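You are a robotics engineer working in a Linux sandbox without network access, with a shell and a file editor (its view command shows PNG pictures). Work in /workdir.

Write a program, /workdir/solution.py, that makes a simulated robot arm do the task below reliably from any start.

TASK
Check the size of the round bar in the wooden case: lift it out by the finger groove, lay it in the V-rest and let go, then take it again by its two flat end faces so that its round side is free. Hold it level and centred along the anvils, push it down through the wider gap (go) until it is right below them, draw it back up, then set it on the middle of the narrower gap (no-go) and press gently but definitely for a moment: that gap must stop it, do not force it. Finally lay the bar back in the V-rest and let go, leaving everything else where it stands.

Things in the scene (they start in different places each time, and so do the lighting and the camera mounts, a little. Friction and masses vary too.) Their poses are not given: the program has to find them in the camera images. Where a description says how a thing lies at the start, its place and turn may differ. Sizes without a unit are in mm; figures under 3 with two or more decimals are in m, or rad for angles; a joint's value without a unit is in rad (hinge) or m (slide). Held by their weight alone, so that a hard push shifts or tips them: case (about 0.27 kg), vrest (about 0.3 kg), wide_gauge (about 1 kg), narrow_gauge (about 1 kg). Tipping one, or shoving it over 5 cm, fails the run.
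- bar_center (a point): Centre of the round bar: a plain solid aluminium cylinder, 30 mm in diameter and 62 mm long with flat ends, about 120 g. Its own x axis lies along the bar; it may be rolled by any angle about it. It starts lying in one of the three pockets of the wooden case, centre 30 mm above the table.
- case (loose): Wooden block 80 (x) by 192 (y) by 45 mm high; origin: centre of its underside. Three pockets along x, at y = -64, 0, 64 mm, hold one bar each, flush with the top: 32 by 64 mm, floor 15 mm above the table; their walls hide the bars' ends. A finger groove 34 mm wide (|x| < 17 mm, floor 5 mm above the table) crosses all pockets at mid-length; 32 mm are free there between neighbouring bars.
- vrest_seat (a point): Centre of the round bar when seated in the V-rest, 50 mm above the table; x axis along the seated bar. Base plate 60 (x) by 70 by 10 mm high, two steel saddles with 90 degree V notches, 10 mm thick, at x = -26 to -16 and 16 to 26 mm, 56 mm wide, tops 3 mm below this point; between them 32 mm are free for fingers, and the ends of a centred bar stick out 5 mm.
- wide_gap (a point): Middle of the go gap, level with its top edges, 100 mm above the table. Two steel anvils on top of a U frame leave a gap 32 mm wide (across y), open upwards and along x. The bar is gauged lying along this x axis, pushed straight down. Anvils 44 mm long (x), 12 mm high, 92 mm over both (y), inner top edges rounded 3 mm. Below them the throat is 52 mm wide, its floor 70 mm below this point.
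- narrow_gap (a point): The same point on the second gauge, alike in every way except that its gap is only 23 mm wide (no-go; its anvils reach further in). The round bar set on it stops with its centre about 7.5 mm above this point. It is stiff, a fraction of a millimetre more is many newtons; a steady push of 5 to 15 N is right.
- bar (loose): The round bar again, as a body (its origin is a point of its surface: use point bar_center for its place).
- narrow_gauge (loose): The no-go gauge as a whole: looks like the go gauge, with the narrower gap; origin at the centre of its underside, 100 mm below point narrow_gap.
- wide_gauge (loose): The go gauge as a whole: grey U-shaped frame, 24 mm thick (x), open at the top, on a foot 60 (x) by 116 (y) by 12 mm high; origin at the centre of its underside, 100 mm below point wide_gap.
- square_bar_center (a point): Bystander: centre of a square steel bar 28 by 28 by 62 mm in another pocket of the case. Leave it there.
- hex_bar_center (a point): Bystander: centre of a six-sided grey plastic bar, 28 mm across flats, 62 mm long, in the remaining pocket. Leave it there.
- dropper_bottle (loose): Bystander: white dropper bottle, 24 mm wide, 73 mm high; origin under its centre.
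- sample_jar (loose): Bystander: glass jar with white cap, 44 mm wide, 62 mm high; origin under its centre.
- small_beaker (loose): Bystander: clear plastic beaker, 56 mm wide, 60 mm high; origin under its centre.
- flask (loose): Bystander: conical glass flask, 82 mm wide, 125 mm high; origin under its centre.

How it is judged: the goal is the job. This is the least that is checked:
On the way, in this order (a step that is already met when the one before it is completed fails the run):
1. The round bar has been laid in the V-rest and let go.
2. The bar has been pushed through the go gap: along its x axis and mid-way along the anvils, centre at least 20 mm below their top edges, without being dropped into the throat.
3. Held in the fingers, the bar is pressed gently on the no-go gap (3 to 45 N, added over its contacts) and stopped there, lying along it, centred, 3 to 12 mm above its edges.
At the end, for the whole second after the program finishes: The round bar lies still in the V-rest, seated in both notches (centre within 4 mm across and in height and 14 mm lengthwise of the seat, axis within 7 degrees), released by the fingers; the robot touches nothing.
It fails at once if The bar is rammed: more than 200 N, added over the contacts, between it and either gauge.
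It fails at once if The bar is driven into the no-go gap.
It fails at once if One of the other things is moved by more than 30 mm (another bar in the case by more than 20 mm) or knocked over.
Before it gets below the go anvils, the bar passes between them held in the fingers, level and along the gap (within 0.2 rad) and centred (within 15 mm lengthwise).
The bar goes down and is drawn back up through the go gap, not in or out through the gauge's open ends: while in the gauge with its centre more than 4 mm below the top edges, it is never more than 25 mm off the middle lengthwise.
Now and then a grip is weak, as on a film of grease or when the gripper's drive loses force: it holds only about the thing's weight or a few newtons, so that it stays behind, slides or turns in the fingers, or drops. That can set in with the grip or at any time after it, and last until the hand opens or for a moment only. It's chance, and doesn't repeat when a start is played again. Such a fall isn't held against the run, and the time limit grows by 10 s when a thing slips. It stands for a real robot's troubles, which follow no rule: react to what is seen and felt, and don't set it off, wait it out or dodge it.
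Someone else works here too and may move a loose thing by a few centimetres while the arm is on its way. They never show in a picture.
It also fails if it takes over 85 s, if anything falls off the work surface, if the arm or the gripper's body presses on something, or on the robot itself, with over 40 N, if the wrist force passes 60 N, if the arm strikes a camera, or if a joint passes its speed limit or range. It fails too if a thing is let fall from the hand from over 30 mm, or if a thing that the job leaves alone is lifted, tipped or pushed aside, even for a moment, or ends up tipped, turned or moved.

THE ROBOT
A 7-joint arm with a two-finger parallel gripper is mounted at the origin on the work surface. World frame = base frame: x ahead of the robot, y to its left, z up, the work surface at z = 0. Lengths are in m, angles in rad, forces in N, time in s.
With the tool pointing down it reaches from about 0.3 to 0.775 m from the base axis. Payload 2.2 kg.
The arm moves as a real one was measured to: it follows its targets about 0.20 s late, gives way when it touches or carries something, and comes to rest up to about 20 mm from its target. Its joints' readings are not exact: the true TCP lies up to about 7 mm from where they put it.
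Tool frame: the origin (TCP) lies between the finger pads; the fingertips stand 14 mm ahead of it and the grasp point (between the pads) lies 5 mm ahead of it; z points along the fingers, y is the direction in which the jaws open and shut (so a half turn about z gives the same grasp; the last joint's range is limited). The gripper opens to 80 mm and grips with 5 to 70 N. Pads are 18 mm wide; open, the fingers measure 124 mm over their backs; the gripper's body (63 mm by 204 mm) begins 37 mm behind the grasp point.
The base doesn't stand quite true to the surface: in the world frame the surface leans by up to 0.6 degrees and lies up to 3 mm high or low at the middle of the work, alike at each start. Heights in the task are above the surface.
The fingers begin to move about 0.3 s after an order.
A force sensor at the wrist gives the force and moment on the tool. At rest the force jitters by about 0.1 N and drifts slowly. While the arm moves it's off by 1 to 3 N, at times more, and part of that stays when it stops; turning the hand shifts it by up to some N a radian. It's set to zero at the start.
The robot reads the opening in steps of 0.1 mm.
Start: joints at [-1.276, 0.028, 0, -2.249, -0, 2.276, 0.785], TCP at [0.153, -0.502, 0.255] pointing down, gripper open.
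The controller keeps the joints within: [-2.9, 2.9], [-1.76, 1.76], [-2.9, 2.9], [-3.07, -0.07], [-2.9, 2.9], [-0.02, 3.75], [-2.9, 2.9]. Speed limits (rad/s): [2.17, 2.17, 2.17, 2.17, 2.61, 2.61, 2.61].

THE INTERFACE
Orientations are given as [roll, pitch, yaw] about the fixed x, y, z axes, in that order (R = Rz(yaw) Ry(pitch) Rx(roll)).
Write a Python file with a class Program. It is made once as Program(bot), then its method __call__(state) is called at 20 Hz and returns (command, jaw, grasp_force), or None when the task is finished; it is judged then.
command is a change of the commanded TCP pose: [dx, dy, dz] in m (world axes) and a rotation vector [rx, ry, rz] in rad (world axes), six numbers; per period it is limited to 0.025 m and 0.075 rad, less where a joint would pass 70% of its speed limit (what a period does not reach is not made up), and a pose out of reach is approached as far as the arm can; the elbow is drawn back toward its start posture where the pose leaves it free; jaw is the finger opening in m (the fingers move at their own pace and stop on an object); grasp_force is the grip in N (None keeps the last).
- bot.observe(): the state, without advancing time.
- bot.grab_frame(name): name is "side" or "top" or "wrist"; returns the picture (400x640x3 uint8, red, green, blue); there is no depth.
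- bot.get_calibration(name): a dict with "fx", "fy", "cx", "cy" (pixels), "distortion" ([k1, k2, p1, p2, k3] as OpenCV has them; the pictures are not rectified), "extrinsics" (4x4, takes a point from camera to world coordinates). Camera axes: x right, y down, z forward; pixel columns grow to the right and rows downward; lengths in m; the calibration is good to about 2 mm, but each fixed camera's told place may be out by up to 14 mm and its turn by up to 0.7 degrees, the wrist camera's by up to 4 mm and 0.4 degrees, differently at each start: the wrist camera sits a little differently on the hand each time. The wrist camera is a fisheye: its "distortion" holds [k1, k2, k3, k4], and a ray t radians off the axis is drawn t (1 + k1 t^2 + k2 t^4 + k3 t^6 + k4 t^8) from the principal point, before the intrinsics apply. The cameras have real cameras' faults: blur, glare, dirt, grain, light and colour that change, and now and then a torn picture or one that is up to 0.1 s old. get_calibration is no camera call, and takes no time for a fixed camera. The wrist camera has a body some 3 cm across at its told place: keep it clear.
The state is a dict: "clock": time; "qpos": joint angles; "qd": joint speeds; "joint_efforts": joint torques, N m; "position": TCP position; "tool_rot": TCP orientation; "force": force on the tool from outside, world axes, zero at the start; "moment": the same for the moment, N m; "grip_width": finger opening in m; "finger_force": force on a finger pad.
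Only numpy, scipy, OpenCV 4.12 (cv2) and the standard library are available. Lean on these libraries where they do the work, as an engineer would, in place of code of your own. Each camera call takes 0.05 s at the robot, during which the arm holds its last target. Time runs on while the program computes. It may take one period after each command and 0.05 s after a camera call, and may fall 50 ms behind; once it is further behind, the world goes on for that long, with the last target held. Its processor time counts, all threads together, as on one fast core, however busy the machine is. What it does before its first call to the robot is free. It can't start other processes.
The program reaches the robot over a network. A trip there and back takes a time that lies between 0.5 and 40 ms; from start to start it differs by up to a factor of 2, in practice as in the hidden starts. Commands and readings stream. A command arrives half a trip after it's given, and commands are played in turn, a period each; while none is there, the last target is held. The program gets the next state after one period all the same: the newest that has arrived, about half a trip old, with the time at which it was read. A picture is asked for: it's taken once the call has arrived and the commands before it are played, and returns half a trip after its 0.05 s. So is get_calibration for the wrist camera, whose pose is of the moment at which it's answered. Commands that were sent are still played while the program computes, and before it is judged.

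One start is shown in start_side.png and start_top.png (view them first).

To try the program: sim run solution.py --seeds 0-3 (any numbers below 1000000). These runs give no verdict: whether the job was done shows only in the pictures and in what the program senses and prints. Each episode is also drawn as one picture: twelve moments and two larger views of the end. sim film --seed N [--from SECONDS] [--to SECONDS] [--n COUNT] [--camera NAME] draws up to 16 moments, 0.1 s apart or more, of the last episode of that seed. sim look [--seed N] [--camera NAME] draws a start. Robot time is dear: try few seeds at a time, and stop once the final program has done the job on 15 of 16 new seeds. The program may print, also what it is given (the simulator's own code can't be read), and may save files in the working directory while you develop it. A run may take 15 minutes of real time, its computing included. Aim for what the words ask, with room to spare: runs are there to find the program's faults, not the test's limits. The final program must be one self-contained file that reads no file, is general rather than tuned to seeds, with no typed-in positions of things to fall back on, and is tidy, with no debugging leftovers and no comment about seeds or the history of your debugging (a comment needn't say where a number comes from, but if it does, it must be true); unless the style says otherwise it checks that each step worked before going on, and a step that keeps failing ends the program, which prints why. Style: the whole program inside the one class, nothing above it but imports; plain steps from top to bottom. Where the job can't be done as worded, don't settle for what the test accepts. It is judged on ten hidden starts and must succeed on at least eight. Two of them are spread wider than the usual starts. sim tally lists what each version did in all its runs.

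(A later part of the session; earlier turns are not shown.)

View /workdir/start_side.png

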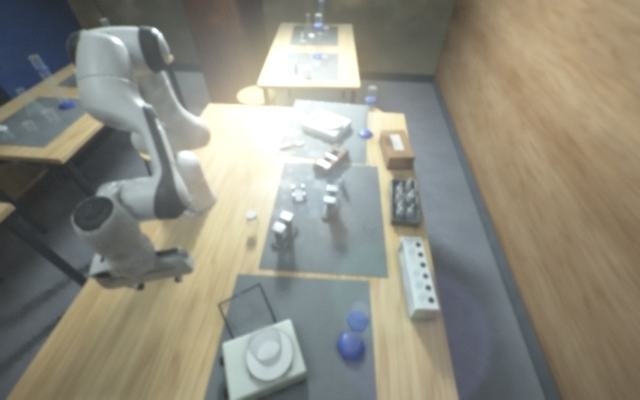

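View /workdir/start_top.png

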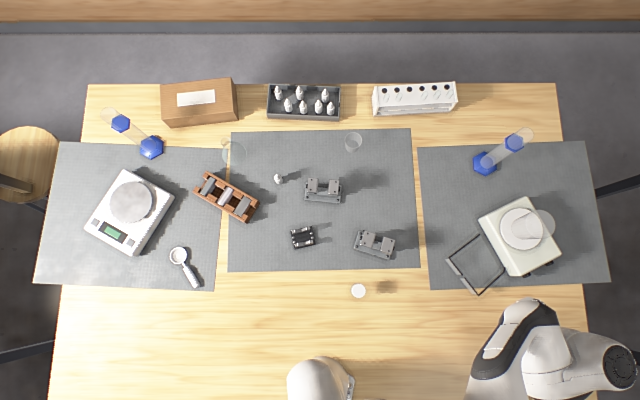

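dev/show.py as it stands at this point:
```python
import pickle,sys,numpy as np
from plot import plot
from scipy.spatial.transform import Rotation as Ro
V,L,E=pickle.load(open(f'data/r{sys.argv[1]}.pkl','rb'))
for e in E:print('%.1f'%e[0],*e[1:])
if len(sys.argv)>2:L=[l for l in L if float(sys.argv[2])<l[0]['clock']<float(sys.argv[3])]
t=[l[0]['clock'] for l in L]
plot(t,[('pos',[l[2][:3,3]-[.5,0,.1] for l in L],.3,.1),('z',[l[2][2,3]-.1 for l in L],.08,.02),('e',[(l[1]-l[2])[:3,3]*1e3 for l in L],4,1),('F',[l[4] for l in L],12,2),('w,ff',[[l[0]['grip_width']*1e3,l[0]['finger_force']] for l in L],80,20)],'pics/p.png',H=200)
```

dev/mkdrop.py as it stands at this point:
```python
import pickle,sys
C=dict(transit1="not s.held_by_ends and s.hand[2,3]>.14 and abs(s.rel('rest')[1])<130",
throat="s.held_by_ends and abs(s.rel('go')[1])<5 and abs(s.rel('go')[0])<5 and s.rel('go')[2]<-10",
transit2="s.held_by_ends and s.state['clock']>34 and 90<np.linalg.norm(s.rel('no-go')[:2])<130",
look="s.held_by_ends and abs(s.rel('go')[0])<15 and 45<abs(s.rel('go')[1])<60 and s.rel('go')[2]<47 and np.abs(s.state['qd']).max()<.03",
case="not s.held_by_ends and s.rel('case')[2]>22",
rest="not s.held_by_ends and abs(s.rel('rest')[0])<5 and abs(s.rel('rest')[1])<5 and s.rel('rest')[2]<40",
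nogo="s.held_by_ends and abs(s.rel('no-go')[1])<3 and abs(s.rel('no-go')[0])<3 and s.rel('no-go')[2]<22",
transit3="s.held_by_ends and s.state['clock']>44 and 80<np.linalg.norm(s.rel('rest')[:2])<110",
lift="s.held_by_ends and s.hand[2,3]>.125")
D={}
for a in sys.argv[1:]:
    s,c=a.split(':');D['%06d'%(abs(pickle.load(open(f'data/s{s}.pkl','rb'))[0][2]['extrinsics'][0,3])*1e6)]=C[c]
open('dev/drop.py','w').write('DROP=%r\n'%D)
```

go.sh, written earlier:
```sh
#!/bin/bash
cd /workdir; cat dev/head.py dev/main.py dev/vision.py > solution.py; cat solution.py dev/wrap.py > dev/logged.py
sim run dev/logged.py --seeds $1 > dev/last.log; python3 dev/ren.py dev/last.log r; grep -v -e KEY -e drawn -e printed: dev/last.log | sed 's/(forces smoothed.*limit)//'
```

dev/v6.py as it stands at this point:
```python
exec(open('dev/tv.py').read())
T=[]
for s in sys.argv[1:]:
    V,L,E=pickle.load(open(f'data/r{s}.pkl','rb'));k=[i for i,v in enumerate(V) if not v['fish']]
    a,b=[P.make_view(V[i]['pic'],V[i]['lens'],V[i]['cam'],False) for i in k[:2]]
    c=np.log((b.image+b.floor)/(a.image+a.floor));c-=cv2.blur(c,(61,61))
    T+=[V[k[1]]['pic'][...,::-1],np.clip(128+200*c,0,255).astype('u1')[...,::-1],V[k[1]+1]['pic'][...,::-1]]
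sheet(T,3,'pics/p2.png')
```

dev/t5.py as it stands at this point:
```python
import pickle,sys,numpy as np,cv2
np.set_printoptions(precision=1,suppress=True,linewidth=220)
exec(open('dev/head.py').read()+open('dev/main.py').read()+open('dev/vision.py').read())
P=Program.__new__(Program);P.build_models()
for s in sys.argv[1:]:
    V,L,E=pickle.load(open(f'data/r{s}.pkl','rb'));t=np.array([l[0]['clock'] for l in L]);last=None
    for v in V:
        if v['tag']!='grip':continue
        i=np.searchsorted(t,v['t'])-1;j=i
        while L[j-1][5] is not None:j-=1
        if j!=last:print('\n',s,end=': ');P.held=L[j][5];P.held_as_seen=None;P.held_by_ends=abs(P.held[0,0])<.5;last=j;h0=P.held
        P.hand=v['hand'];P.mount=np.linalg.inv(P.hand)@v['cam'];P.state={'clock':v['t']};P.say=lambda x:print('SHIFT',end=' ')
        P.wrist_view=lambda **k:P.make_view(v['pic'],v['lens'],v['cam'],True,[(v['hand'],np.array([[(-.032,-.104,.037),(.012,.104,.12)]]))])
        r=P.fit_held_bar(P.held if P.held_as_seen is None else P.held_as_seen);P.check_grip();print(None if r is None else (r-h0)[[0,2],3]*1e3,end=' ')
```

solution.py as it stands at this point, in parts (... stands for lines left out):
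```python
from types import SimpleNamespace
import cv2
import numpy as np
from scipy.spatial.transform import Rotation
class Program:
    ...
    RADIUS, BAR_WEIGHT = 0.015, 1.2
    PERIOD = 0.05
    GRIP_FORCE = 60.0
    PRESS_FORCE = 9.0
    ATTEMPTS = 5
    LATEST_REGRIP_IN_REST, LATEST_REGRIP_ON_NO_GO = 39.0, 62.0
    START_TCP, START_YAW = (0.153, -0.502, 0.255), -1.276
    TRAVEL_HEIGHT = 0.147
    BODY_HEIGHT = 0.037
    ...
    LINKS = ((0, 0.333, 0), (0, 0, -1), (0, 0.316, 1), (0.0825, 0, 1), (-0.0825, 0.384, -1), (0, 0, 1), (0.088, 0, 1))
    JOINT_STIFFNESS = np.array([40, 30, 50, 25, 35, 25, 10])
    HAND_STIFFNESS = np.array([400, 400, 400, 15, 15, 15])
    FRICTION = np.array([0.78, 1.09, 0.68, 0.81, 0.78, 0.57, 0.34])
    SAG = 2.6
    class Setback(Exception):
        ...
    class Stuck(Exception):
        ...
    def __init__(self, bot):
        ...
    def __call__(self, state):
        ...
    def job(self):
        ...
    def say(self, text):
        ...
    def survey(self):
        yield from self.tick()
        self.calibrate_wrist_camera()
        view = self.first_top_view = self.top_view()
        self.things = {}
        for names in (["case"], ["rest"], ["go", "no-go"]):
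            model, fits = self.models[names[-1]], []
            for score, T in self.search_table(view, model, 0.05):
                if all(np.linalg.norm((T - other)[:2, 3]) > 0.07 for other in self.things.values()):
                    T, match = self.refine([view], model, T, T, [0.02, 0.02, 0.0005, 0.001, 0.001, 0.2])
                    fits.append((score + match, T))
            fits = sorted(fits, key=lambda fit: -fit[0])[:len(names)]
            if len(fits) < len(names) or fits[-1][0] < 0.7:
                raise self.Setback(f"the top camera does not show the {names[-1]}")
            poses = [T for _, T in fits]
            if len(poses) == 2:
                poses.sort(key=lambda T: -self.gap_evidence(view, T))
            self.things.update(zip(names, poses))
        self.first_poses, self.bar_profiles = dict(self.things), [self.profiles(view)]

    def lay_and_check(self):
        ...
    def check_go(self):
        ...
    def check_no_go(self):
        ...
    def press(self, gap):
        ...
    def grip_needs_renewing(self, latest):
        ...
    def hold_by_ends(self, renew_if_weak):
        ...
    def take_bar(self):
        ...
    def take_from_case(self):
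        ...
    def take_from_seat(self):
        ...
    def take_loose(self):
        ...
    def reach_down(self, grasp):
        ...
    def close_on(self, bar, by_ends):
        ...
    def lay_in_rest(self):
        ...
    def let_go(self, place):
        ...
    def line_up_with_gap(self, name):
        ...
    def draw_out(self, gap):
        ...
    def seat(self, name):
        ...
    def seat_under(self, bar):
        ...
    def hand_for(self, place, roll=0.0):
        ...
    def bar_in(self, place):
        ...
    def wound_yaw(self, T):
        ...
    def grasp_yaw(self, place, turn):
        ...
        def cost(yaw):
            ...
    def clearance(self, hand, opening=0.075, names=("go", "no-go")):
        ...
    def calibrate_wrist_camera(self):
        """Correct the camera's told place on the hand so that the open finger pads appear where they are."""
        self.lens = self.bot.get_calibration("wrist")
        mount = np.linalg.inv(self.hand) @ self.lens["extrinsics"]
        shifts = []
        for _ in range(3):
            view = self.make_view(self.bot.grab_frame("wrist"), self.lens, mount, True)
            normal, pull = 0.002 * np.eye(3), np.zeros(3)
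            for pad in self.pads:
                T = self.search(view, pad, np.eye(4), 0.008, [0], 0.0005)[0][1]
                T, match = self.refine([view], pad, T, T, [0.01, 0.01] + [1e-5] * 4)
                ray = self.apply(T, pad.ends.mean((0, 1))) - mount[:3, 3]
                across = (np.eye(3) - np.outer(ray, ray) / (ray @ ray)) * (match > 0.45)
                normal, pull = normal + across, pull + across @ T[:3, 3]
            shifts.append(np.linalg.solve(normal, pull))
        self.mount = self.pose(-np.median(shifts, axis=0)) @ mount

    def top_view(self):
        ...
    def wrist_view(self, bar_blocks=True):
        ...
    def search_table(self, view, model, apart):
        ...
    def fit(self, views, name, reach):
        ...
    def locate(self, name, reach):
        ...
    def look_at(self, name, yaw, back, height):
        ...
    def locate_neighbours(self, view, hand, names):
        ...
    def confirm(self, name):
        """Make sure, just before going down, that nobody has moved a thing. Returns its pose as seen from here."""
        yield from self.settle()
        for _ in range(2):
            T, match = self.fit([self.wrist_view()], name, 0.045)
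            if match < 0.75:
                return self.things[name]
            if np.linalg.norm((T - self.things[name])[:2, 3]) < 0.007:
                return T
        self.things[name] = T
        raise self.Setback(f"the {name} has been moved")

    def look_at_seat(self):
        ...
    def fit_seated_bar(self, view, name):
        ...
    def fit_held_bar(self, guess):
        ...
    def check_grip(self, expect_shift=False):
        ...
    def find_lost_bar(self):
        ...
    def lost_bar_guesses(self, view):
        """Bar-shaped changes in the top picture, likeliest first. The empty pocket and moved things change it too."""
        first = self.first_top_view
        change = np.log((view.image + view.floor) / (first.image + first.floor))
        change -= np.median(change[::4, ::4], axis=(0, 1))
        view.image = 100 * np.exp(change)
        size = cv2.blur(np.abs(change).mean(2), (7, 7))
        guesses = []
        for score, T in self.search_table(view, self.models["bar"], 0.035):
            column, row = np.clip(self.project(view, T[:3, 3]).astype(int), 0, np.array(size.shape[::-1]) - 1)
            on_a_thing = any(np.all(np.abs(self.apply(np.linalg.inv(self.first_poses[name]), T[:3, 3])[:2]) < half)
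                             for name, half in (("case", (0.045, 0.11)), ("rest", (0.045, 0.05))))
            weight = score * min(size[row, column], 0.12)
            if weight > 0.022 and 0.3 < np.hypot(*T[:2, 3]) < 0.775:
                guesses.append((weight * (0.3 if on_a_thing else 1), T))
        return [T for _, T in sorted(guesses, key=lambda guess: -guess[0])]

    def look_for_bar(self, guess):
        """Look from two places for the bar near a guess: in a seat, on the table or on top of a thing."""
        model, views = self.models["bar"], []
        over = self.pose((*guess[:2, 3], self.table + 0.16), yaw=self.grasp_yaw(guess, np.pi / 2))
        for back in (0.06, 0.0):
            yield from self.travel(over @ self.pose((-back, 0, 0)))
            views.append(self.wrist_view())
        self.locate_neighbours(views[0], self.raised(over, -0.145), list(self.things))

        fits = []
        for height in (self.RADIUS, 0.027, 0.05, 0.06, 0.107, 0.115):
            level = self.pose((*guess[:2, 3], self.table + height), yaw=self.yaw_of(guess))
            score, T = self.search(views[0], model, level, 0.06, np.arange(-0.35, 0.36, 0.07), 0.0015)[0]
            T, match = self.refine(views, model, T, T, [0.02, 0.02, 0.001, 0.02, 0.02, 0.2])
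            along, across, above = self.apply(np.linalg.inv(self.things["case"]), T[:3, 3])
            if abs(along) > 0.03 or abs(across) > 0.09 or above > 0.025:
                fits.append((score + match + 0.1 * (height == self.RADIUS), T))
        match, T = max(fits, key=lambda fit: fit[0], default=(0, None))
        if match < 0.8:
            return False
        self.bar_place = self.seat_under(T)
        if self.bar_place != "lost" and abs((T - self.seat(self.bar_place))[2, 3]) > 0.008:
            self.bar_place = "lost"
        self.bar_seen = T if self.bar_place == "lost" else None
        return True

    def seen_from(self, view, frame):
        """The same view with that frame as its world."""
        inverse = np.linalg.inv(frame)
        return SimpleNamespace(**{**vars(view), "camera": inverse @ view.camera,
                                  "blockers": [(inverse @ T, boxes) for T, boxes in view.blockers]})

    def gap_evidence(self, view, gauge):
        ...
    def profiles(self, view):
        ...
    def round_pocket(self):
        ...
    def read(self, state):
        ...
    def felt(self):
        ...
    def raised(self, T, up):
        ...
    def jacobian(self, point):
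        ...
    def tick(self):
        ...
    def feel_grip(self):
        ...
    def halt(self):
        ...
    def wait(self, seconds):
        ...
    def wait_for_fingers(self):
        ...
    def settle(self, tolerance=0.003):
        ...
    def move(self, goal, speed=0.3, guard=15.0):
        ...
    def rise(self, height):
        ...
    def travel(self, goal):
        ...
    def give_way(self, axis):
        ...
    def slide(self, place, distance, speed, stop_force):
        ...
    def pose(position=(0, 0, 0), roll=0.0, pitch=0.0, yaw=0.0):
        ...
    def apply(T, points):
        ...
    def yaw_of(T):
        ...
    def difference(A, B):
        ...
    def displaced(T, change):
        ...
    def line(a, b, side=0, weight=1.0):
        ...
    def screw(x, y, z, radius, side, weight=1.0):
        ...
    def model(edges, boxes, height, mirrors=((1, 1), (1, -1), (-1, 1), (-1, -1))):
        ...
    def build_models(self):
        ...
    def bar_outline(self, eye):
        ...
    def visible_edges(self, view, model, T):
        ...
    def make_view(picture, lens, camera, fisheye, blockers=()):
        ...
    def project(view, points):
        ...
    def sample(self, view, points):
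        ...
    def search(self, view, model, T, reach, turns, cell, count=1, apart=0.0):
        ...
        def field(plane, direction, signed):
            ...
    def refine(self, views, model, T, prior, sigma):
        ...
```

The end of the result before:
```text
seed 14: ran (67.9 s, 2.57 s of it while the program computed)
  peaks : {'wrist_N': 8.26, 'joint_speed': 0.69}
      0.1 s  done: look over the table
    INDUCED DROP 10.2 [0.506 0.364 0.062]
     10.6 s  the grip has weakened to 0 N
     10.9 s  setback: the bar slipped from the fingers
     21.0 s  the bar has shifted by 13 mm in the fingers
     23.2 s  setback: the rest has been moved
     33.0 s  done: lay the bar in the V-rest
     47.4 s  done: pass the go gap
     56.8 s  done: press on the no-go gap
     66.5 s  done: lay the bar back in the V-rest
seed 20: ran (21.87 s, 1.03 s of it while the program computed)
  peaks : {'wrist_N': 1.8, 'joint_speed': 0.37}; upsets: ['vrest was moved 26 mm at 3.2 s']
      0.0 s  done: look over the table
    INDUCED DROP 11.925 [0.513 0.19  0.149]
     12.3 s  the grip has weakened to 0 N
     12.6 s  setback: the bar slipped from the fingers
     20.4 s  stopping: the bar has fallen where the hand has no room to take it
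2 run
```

```bash
cd /workdir && python3 dev/show.py 14 | head -30; python3 dev/show.py 20; sim film --seed 20 --from 11.5 --to 21.5 --n 8 --camera top; sim tally | tail -3
```

```text
0.1 gap False -0.071
0.1 gap False 0.044
5.4 fit case 0.065 [528.9 304.   37.2] 20.8 1.05
5.5 fit case 0.065 [528.5 304.6  37.3] 20.9 1.08
5.5 fit case 0.004 [528.7 304.1  37.1] 20.9 1.05
7.2 fit case 0.04 [527.6 303.   36.1] 20.9 0.85
7.2 fit case 0.04 [526.9 304.8  35.9] 20.6 0.86
7.2 fit case 0.004 [527.6 302.9  35.8] 20.9 0.78
7.2 reach room 0.2517 {'case'}
12.8 fit case 0.065 [529.  302.4  36.1] 21.2 1.12
12.8 fit case 0.065 [529.1 302.4  35.4] 21.1 1.11
12.8 fit case 0.004 [529.  302.5  35.9] 21.2 1.08
14.4 fit case 0.04 [527.9 302.7  36.7] 21.2 0.8
14.4 fit case 0.04 [527.7 302.2  35.8] 21.2 0.83
14.4 fit case 0.004 [527.8 302.2  35.8] 21.3 0.76
14.4 reach room 0.2503 {'case'}
20.6 fit rest 0.065 [457.7  68.4  55.9] 6.0 1.08
20.7 fit rest 0.065 [457.3  68.9  55.8] 6.6 1.07
20.7 fit rest 0.004 [457.4  68.7  55.9] 6.5 0.95
20.7 fit go 0.04 [590.4 -99.4 106.2] 17.6 0.73
21.0 grip [ 0.8  1.6 10.9] [-0.    -0.644  0.   ] [0.16, 0.68, 0.61, 0.46, 0.43]
23.1 fit rest 0.045 [465.6  66.8  55.7] 4.9 0.91
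23.2 fit rest 0.045 [465.6  66.5  55.6] 5.3 0.91
25.1 fit rest 0.065 [457.7  69.3  55.8] 5.8 1.14
25.1 fit rest 0.065 [458.   68.5  55.8] 6.3 1.13
25.1 fit rest 0.004 [457.8  68.8  55.8] 5.9 1.04
25.1 fit go 0.04 [590.2 -99.8 105.3] 18.1 0.79
25.3 grip [ 0.8  1.6 10.9] [-0.    -0.644  0.   ] [0.76]
27.1 fit rest 0.045 [464.   67.8  56. ] 5.3 0.88
28.8 slide to True [ 0.4  0.6 10.3] Fmax [0.8 0.6 2.1]
0.0 gap False -0.073
0.0 gap False 0.033
5.3 fit case 0.065 [535.2 313.6  35.4] 4.5 1.17
5.4 fit case 0.065 [535.1 313.9  35.7] 4.5 1.23
5.4 fit case 0.004 [535.2 313.7  35.6] 4.5 1.23
7.3 fit case 0.04 [534.5 313.6  34.7] 4.6 1.19
7.3 fit case 0.04 [534.1 313.9  34.6] 4.6 1.2
7.3 fit case 0.004 [534.3 313.8  34.7] 4.6 1.13
7.3 reach room 0.0773 {'case'}
20.4 fit case 0.04 [536.7 311.6  37.3] 4.5 1.25
20.4 fit rest 0.04 [455.6  87.6  54.6] -22.9 0.9
20.4 look_for [483. 135.  15.] True lost [452.  85.  20.] [(14, 0.4), (26, 0.47), (49, 0.34), (59, 0.3), (106, 0.28), (115, 0.25)]
picture: /workdir/pics/part_2_20.png
version 11, dev/logged.py: 5 runs, on seeds 14-17,19; peak wrist force 11 N, highest fall 102 mm, largest shift of a thing to be left alone 76 mm
version 12, dev/logged.py: 2 runs, on seeds 14,20; peak wrist force 8 N, highest fall 69 mm, largest shift of a thing to be left alone 1 mm
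The program as it stands hasn't run.
```

View /workdir/pics/part_2_20.png

```bash
cd /workdir && cat > dev/v8.py <<'E'
exec(open('dev/tv.py').read())
T=[]
for s,ts in ((20,(17,21)),(14,(20.9,23.15))):
    V,L,E=pickle.load(open(f'data/r{s}.pkl','rb'))
    for v in V:
        if ts[0]<v['t']<ts[1] and v['fish']:
            im=v['pic'].astype('f4');T.append((255*np.clip(im/np.percentile(im,99),0,1)**.7).astype('u1')[...,::-1].copy());print(s,v['t'])
sheet(T,2)
E
python3 dev/v8.py
```

View /workdir/pics/p.png

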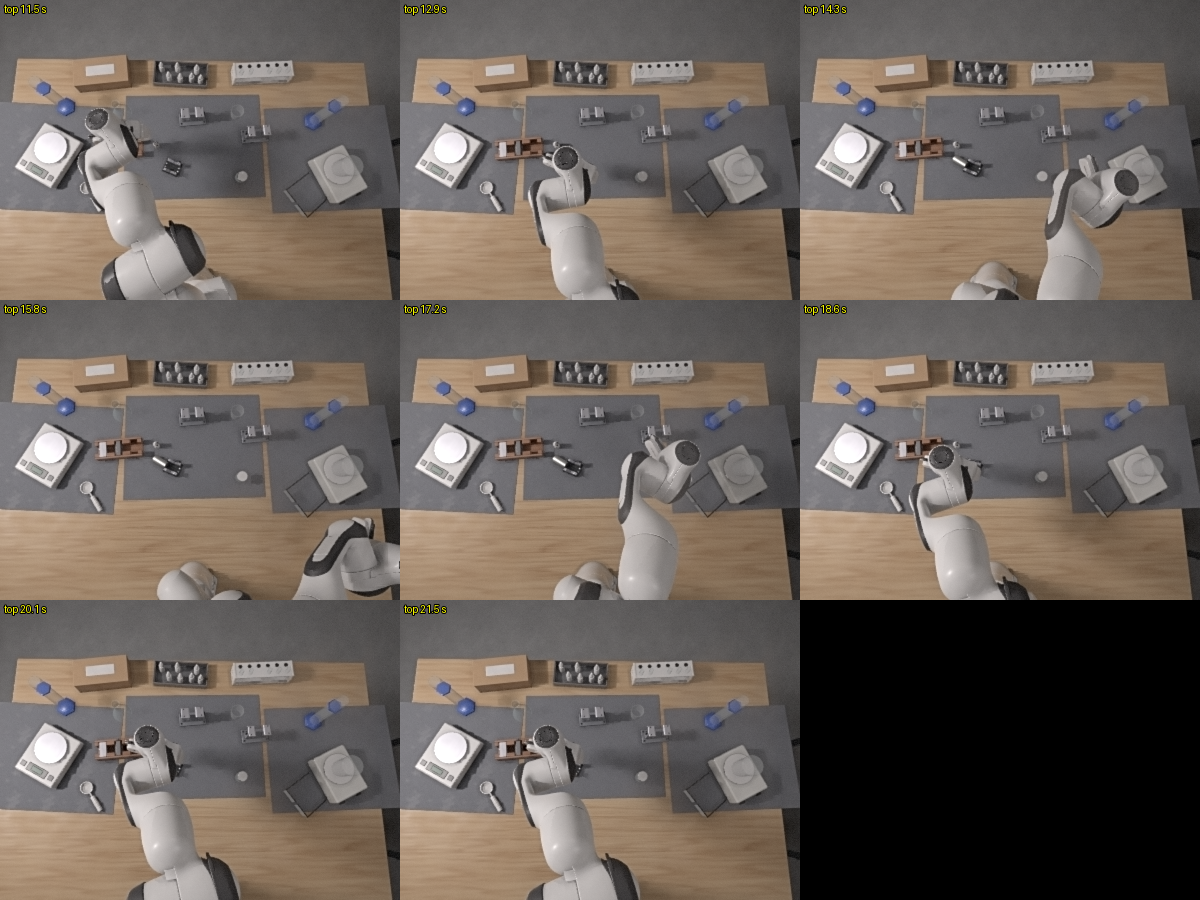

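```text
20 19.1333
20 20.35
14 20.9167
14 20.9833
14 23.1417
```

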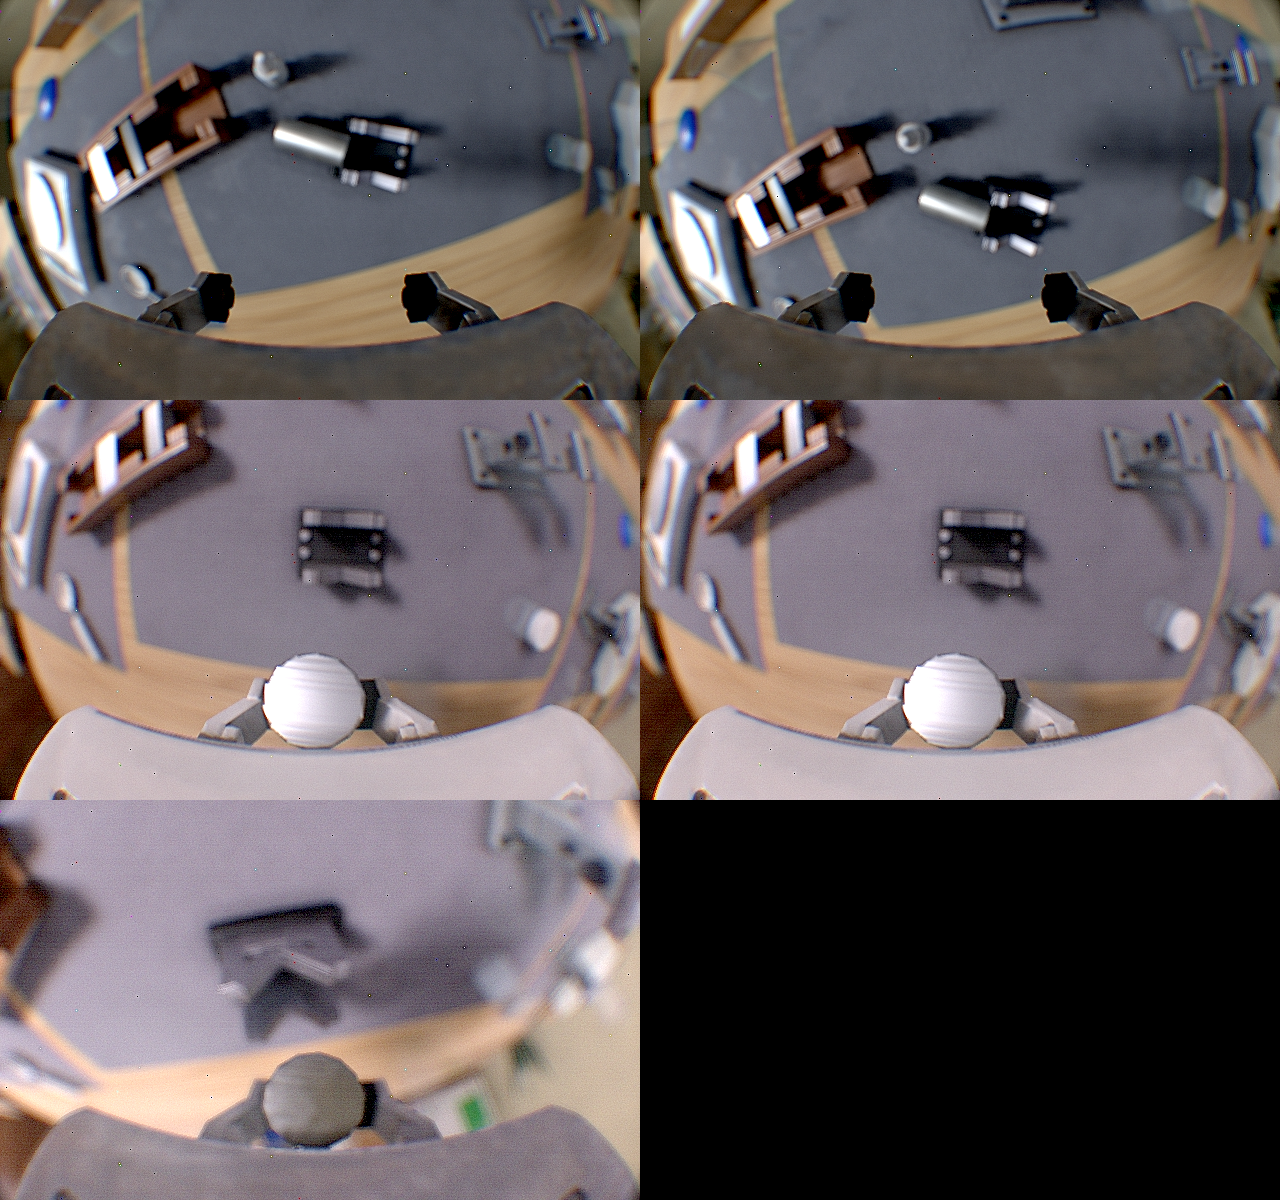

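```bash
cd /workdir && python3 - <<'E'
m=open('dev/main.py').read()
def R(s,a,b):
    assert s.count(a)==1,(s.count(a),a);return s.replace(a,b)
a=m.index('        fits = []\n        for height in (self.RADIUS');b=m.index('        if match < 0.8:\n            return False')
m=m[:a]+'        T, match = self.fit_fallen_bar(views, guess)\n'+m[b:]
m=R(m,'''        """Look from two places for the bar near a guess: in a seat, on the table or on top of a thing."""
        model, views = self.models["bar"], []
''','''        """Look from two places for the bar near a guess. True if it is there."""
        views = []
''')
m=R(m,'''list(self.things))

        T, match''','''list(self.things))
        T, match = ''').replace('T, match =  = ','T, match = ')
m=R(m,'''    def seen_from(self, view, frame):''','''    def fit_fallen_bar(self, views, guess):
        """The bar's pose on the table, on top of a thing or leaning on one, and how well it matches."""
        model, fits = self.models["bar"], []
        lying = [(height, 0) for height in (self.RADIUS, 0.027, 0.05, 0.06, 0.107, 0.115)]
        for height, pitch in lying + [(0.03, 0.55), (0.03, -0.55)]:
            T = self.pose((*guess[:2, 3], self.table + height), pitch=pitch, yaw=self.yaw_of(guess))
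            score, T = self.search(views[0], model, T, 0.06, np.arange(-0.35, 0.36, 0.07), 0.0015)[0]
            rise, lean = (0.005, 0.15) if pitch else (0.001, 0.02)
            T, match = self.refine(views, model, T, T, [0.02, 0.02, rise, lean, lean, 0.2])
            if not (self.within(T, self.things["case"], (0.03, 0.09, 0.025))
                    or self.within(T, self.raised(self.things["rest"], -0.04), (0.03, 0.03, 0.03))):
                fits.append((T, score + match + 0.1 * (height == self.RADIUS)))
        return max(fits, key=lambda fit: fit[1], default=(None, 0))

    def within(self, T, place, half):
        """True if a pose's origin is in the box of these half sizes round a place."""
        return np.all(np.abs(self.apply(np.linalg.inv(place), T[:3, 3])) < half)

    def seen_from(self, view, frame):''')
m=R(m,'''            on_a_thing = any(np.all(np.abs(self.apply(np.linalg.inv(self.first_poses[name]), T[:3, 3])[:2]) < half)
                             for name, half in (("case", (0.045, 0.11)), ("rest", (0.045, 0.05))))
''','''            on_a_thing = (self.within(T, self.first_poses["case"], (0.045, 0.11, 0.1))
                          or self.within(T, self.first_poses["rest"], (0.045, 0.05, 0.1)))
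''')
m=R(m,'''self.things[name])[:2, 3]) < 0.007:
                return T''','''self.things[name])[:2, 3]) < (0.011 if name == "rest" else 0.007):
                return T''')
open('dev/main.py','w').write(m)
E
cat dev/head.py dev/main.py dev/vision.py > solution.py; grep -n -A16 'def look_for_bar' solution.py
cat > dev/t8.py <<'E'
exec(open('dev/t5.py').read().split('for s in')[0])
ref=P.refine
def rf(*a):
    r=ref(*a);print('     ',np.round(r[0][:3,3]*1e3),round(r[0][2,0],2),round(r[1],2));return r
for s in (10,12,13,17,19,20):
    V,L,E=pickle.load(open(f'data/r{s}.pkl','rb'));k=[i for i,v in enumerate(V) if not v['fish']]
    a,b=[P.make_view(V[i]['pic'],V[i]['lens'],V[i]['cam'],False) for i in k[:2]];P.first_top_view=a;P.first_poses=V[k[0]+1]['things']
    g=P.lost_bar_guesses(b)[0];W=V[k[1]+1:k[1]+3];P.things=V[min(k[1]+3,len(V)-1)]['things'];P.table=W[0]['table']
    if s==20:
        P.refine=rf;P.things['rest']=[f[1] for f in W[0]['fits'] if f[0]=='rest'][0]
    t=time.process_time();T,m=P.fit_fallen_bar([P.make_view(v['pic'],v['lens'],v['cam'],True,v['blockers']) for v in W],g)
    print(s,np.round(T[:3,3]*1e3),round(T[2,0],2),round(m,2),round(time.process_time()-t,2),[e[5] for e in E if e[1]=='look_for'])
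E
python3 dev/t8.py
```

```text
603:    def look_for_bar(self, guess):
604-        """Look from two places for the bar near a guess. True if it is there."""
605-        views = []
606-        over = self.pose((*guess[:2, 3], self.table + 0.16), yaw=self.grasp_yaw(guess, np.pi / 2))
607-        for back in (0.06, 0.0):
608-            yield from self.travel(over @ self.pose((-back, 0, 0)))
609-            views.append(self.wrist_view())
610-        self.locate_neighbours(views[0], self.raised(over, -0.145), list(self.things))
611-        T, match = self.fit_fallen_bar(views, guess)
612-        if match < 0.8:
613-            return False
614-        self.bar_place = self.seat_under(T)
615-        if self.bar_place != "lost" and abs((T - self.seat(self.bar_place))[2, 3]) > 0.008:
616-            self.bar_place = "lost"
617-        self.bar_seen = T if self.bar_place == "lost" else None
618-        return True
619-
Traceback (most recent call last):
  File "/workdir/dev/t8.py", line 11, in <module>
    t=time.process_time();T,m=P.fit_fallen_bar([P.make_view(v['pic'],v['lens'],v['cam'],True,v['blockers']) for v in W],g)
      ^^^^
NameError: name 'time' is not defined. Did you forget to import 'time'?
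```

```bash
cd /workdir && sed -i '1a import time' dev/t8.py && python3 dev/t8.py
```

```text
10 [458. -58.  20.] 0.0 1.09 0.22 [array([458., -58.,  20.])]
12 [ 635. -296.   19.] 0.0 1.16 0.2 [array([ 635., -296.,   19.])]
13 [ 549. -260.   18.] -0.0 1.0 0.22 [array([ 549., -260.,   18.])]
17 [ 431. -258.   19.] -0.0 1.0 0.21 [array([ 431., -258.,   19.])]
19 [519. 111.  53.] 0.0 1.01 0.22 [None]
      [452.  85.  20.] 0.01 0.4
      [481. 142.  31.] -0.0 0.47
      [474. 149.  55.] 0.0 0.34
      [475. 149.  64.] -0.0 0.3
      [515. 184. 111.] -0.0 0.28
      [512. 177. 120.] 0.0 0.25
      [487. 138.  27.] -0.49 0.38
      [454.  86.  36.] 0.55 0.43
20 [481. 142.  31.] -0.0 0.97 0.24 [array([452.,  85.,  20.])]
```

```bash
cd /workdir && python3 dev/mkdrop.py 20:transit1 && dev/go.sh 20 dev/drop.py; python3 dev/show.py 20 | sed -n 8,40p
```

```text
seed 20: ran (52.78 s, 2.15 s of it while the program computed)
  peaks : {'wrist_N': 1.79, 'joint_speed': 0.71}; upsets: ['vrest was moved 26 mm at 3.3 s']
      0.0 s  done: look over the table
    INDUCED DROP 12.0583 [0.513 0.19  0.149]
     12.4 s  the grip has weakened to 0 N
     12.8 s  setback: the bar slipped from the fingers
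     25.7 s  setback: the fingers closed to 31.8 mm, which is not the round bar
     46.0 s  setback: the arm did not reach its pose
     48.2 s  setback: the arm did not reach its pose
     51.5 s  setback: the arm did not reach its pose
     51.5 s  stopping: could not lay the bar in the V-rest in 5 attempts
1 run
7.5 fit case 0.004 [534.5 313.7  34.8] 4.6 1.12
7.5 reach room 0.0773 {'case'}
20.2 fit case 0.04 [536.7 311.4  37.4] 4.4 1.25
20.2 fit rest 0.04 [455.7  87.5  54.8] -23.6 0.9
20.2 look_for [483. 135.  15.] True lost [488. 136.  20.] [(15, 0.47), (26, 0.46), (49, 0.33), (59, 0.28), (106, 0.28), (114, 0.23), (23, 0.43), (32, 0.46)]
22.9 reach room 0.0421 {'case', 'rest'}
34.5 fit case 0.04 [537.6 311.   37.8] 4.4 1.24
34.5 fit rest 0.04 [456.8  85.6  54.7] -27.7 0.87
34.5 look_for [483. 130.  15.] True lost [486. 138.  20.] [(15, 0.49), (26, 0.5), (50, 0.35), (60, 0.34), (106, 0.25), (115, 0.28), (27, 0.46), (31, 0.46)]
37.5 reach room 0.0572 {'case', 'rest'}
41.5 grip [-7.2  0.2 -4.4] [0.    0.601 0.   ] [0.44, 0.64, 0.43, 0.64, 0.45]
43.7 fit rest 0.065 [456.7  85.3  54.7] -27.9 0.92
43.8 fit rest 0.065 [456.9  85.8  54.7] -27.8 0.93
43.8 fit rest 0.004 [456.6  85.4  54.7] -27.9 0.92
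44.0 grip [-7.2  0.2 -4.4] [0.    0.601 0.   ] [0.56]
49.2 fit rest 0.065 [456.9  85.   54.8] -28.0 0.92
49.3 fit rest 0.065 [457.   84.9  54.7] -27.9 0.92
49.3 fit rest 0.004 [456.9  85.   54.8] -28.0 0.93
49.5 grip [-7.2  0.2 -4.4] [0.    0.601 0.   ] [0.57]
```

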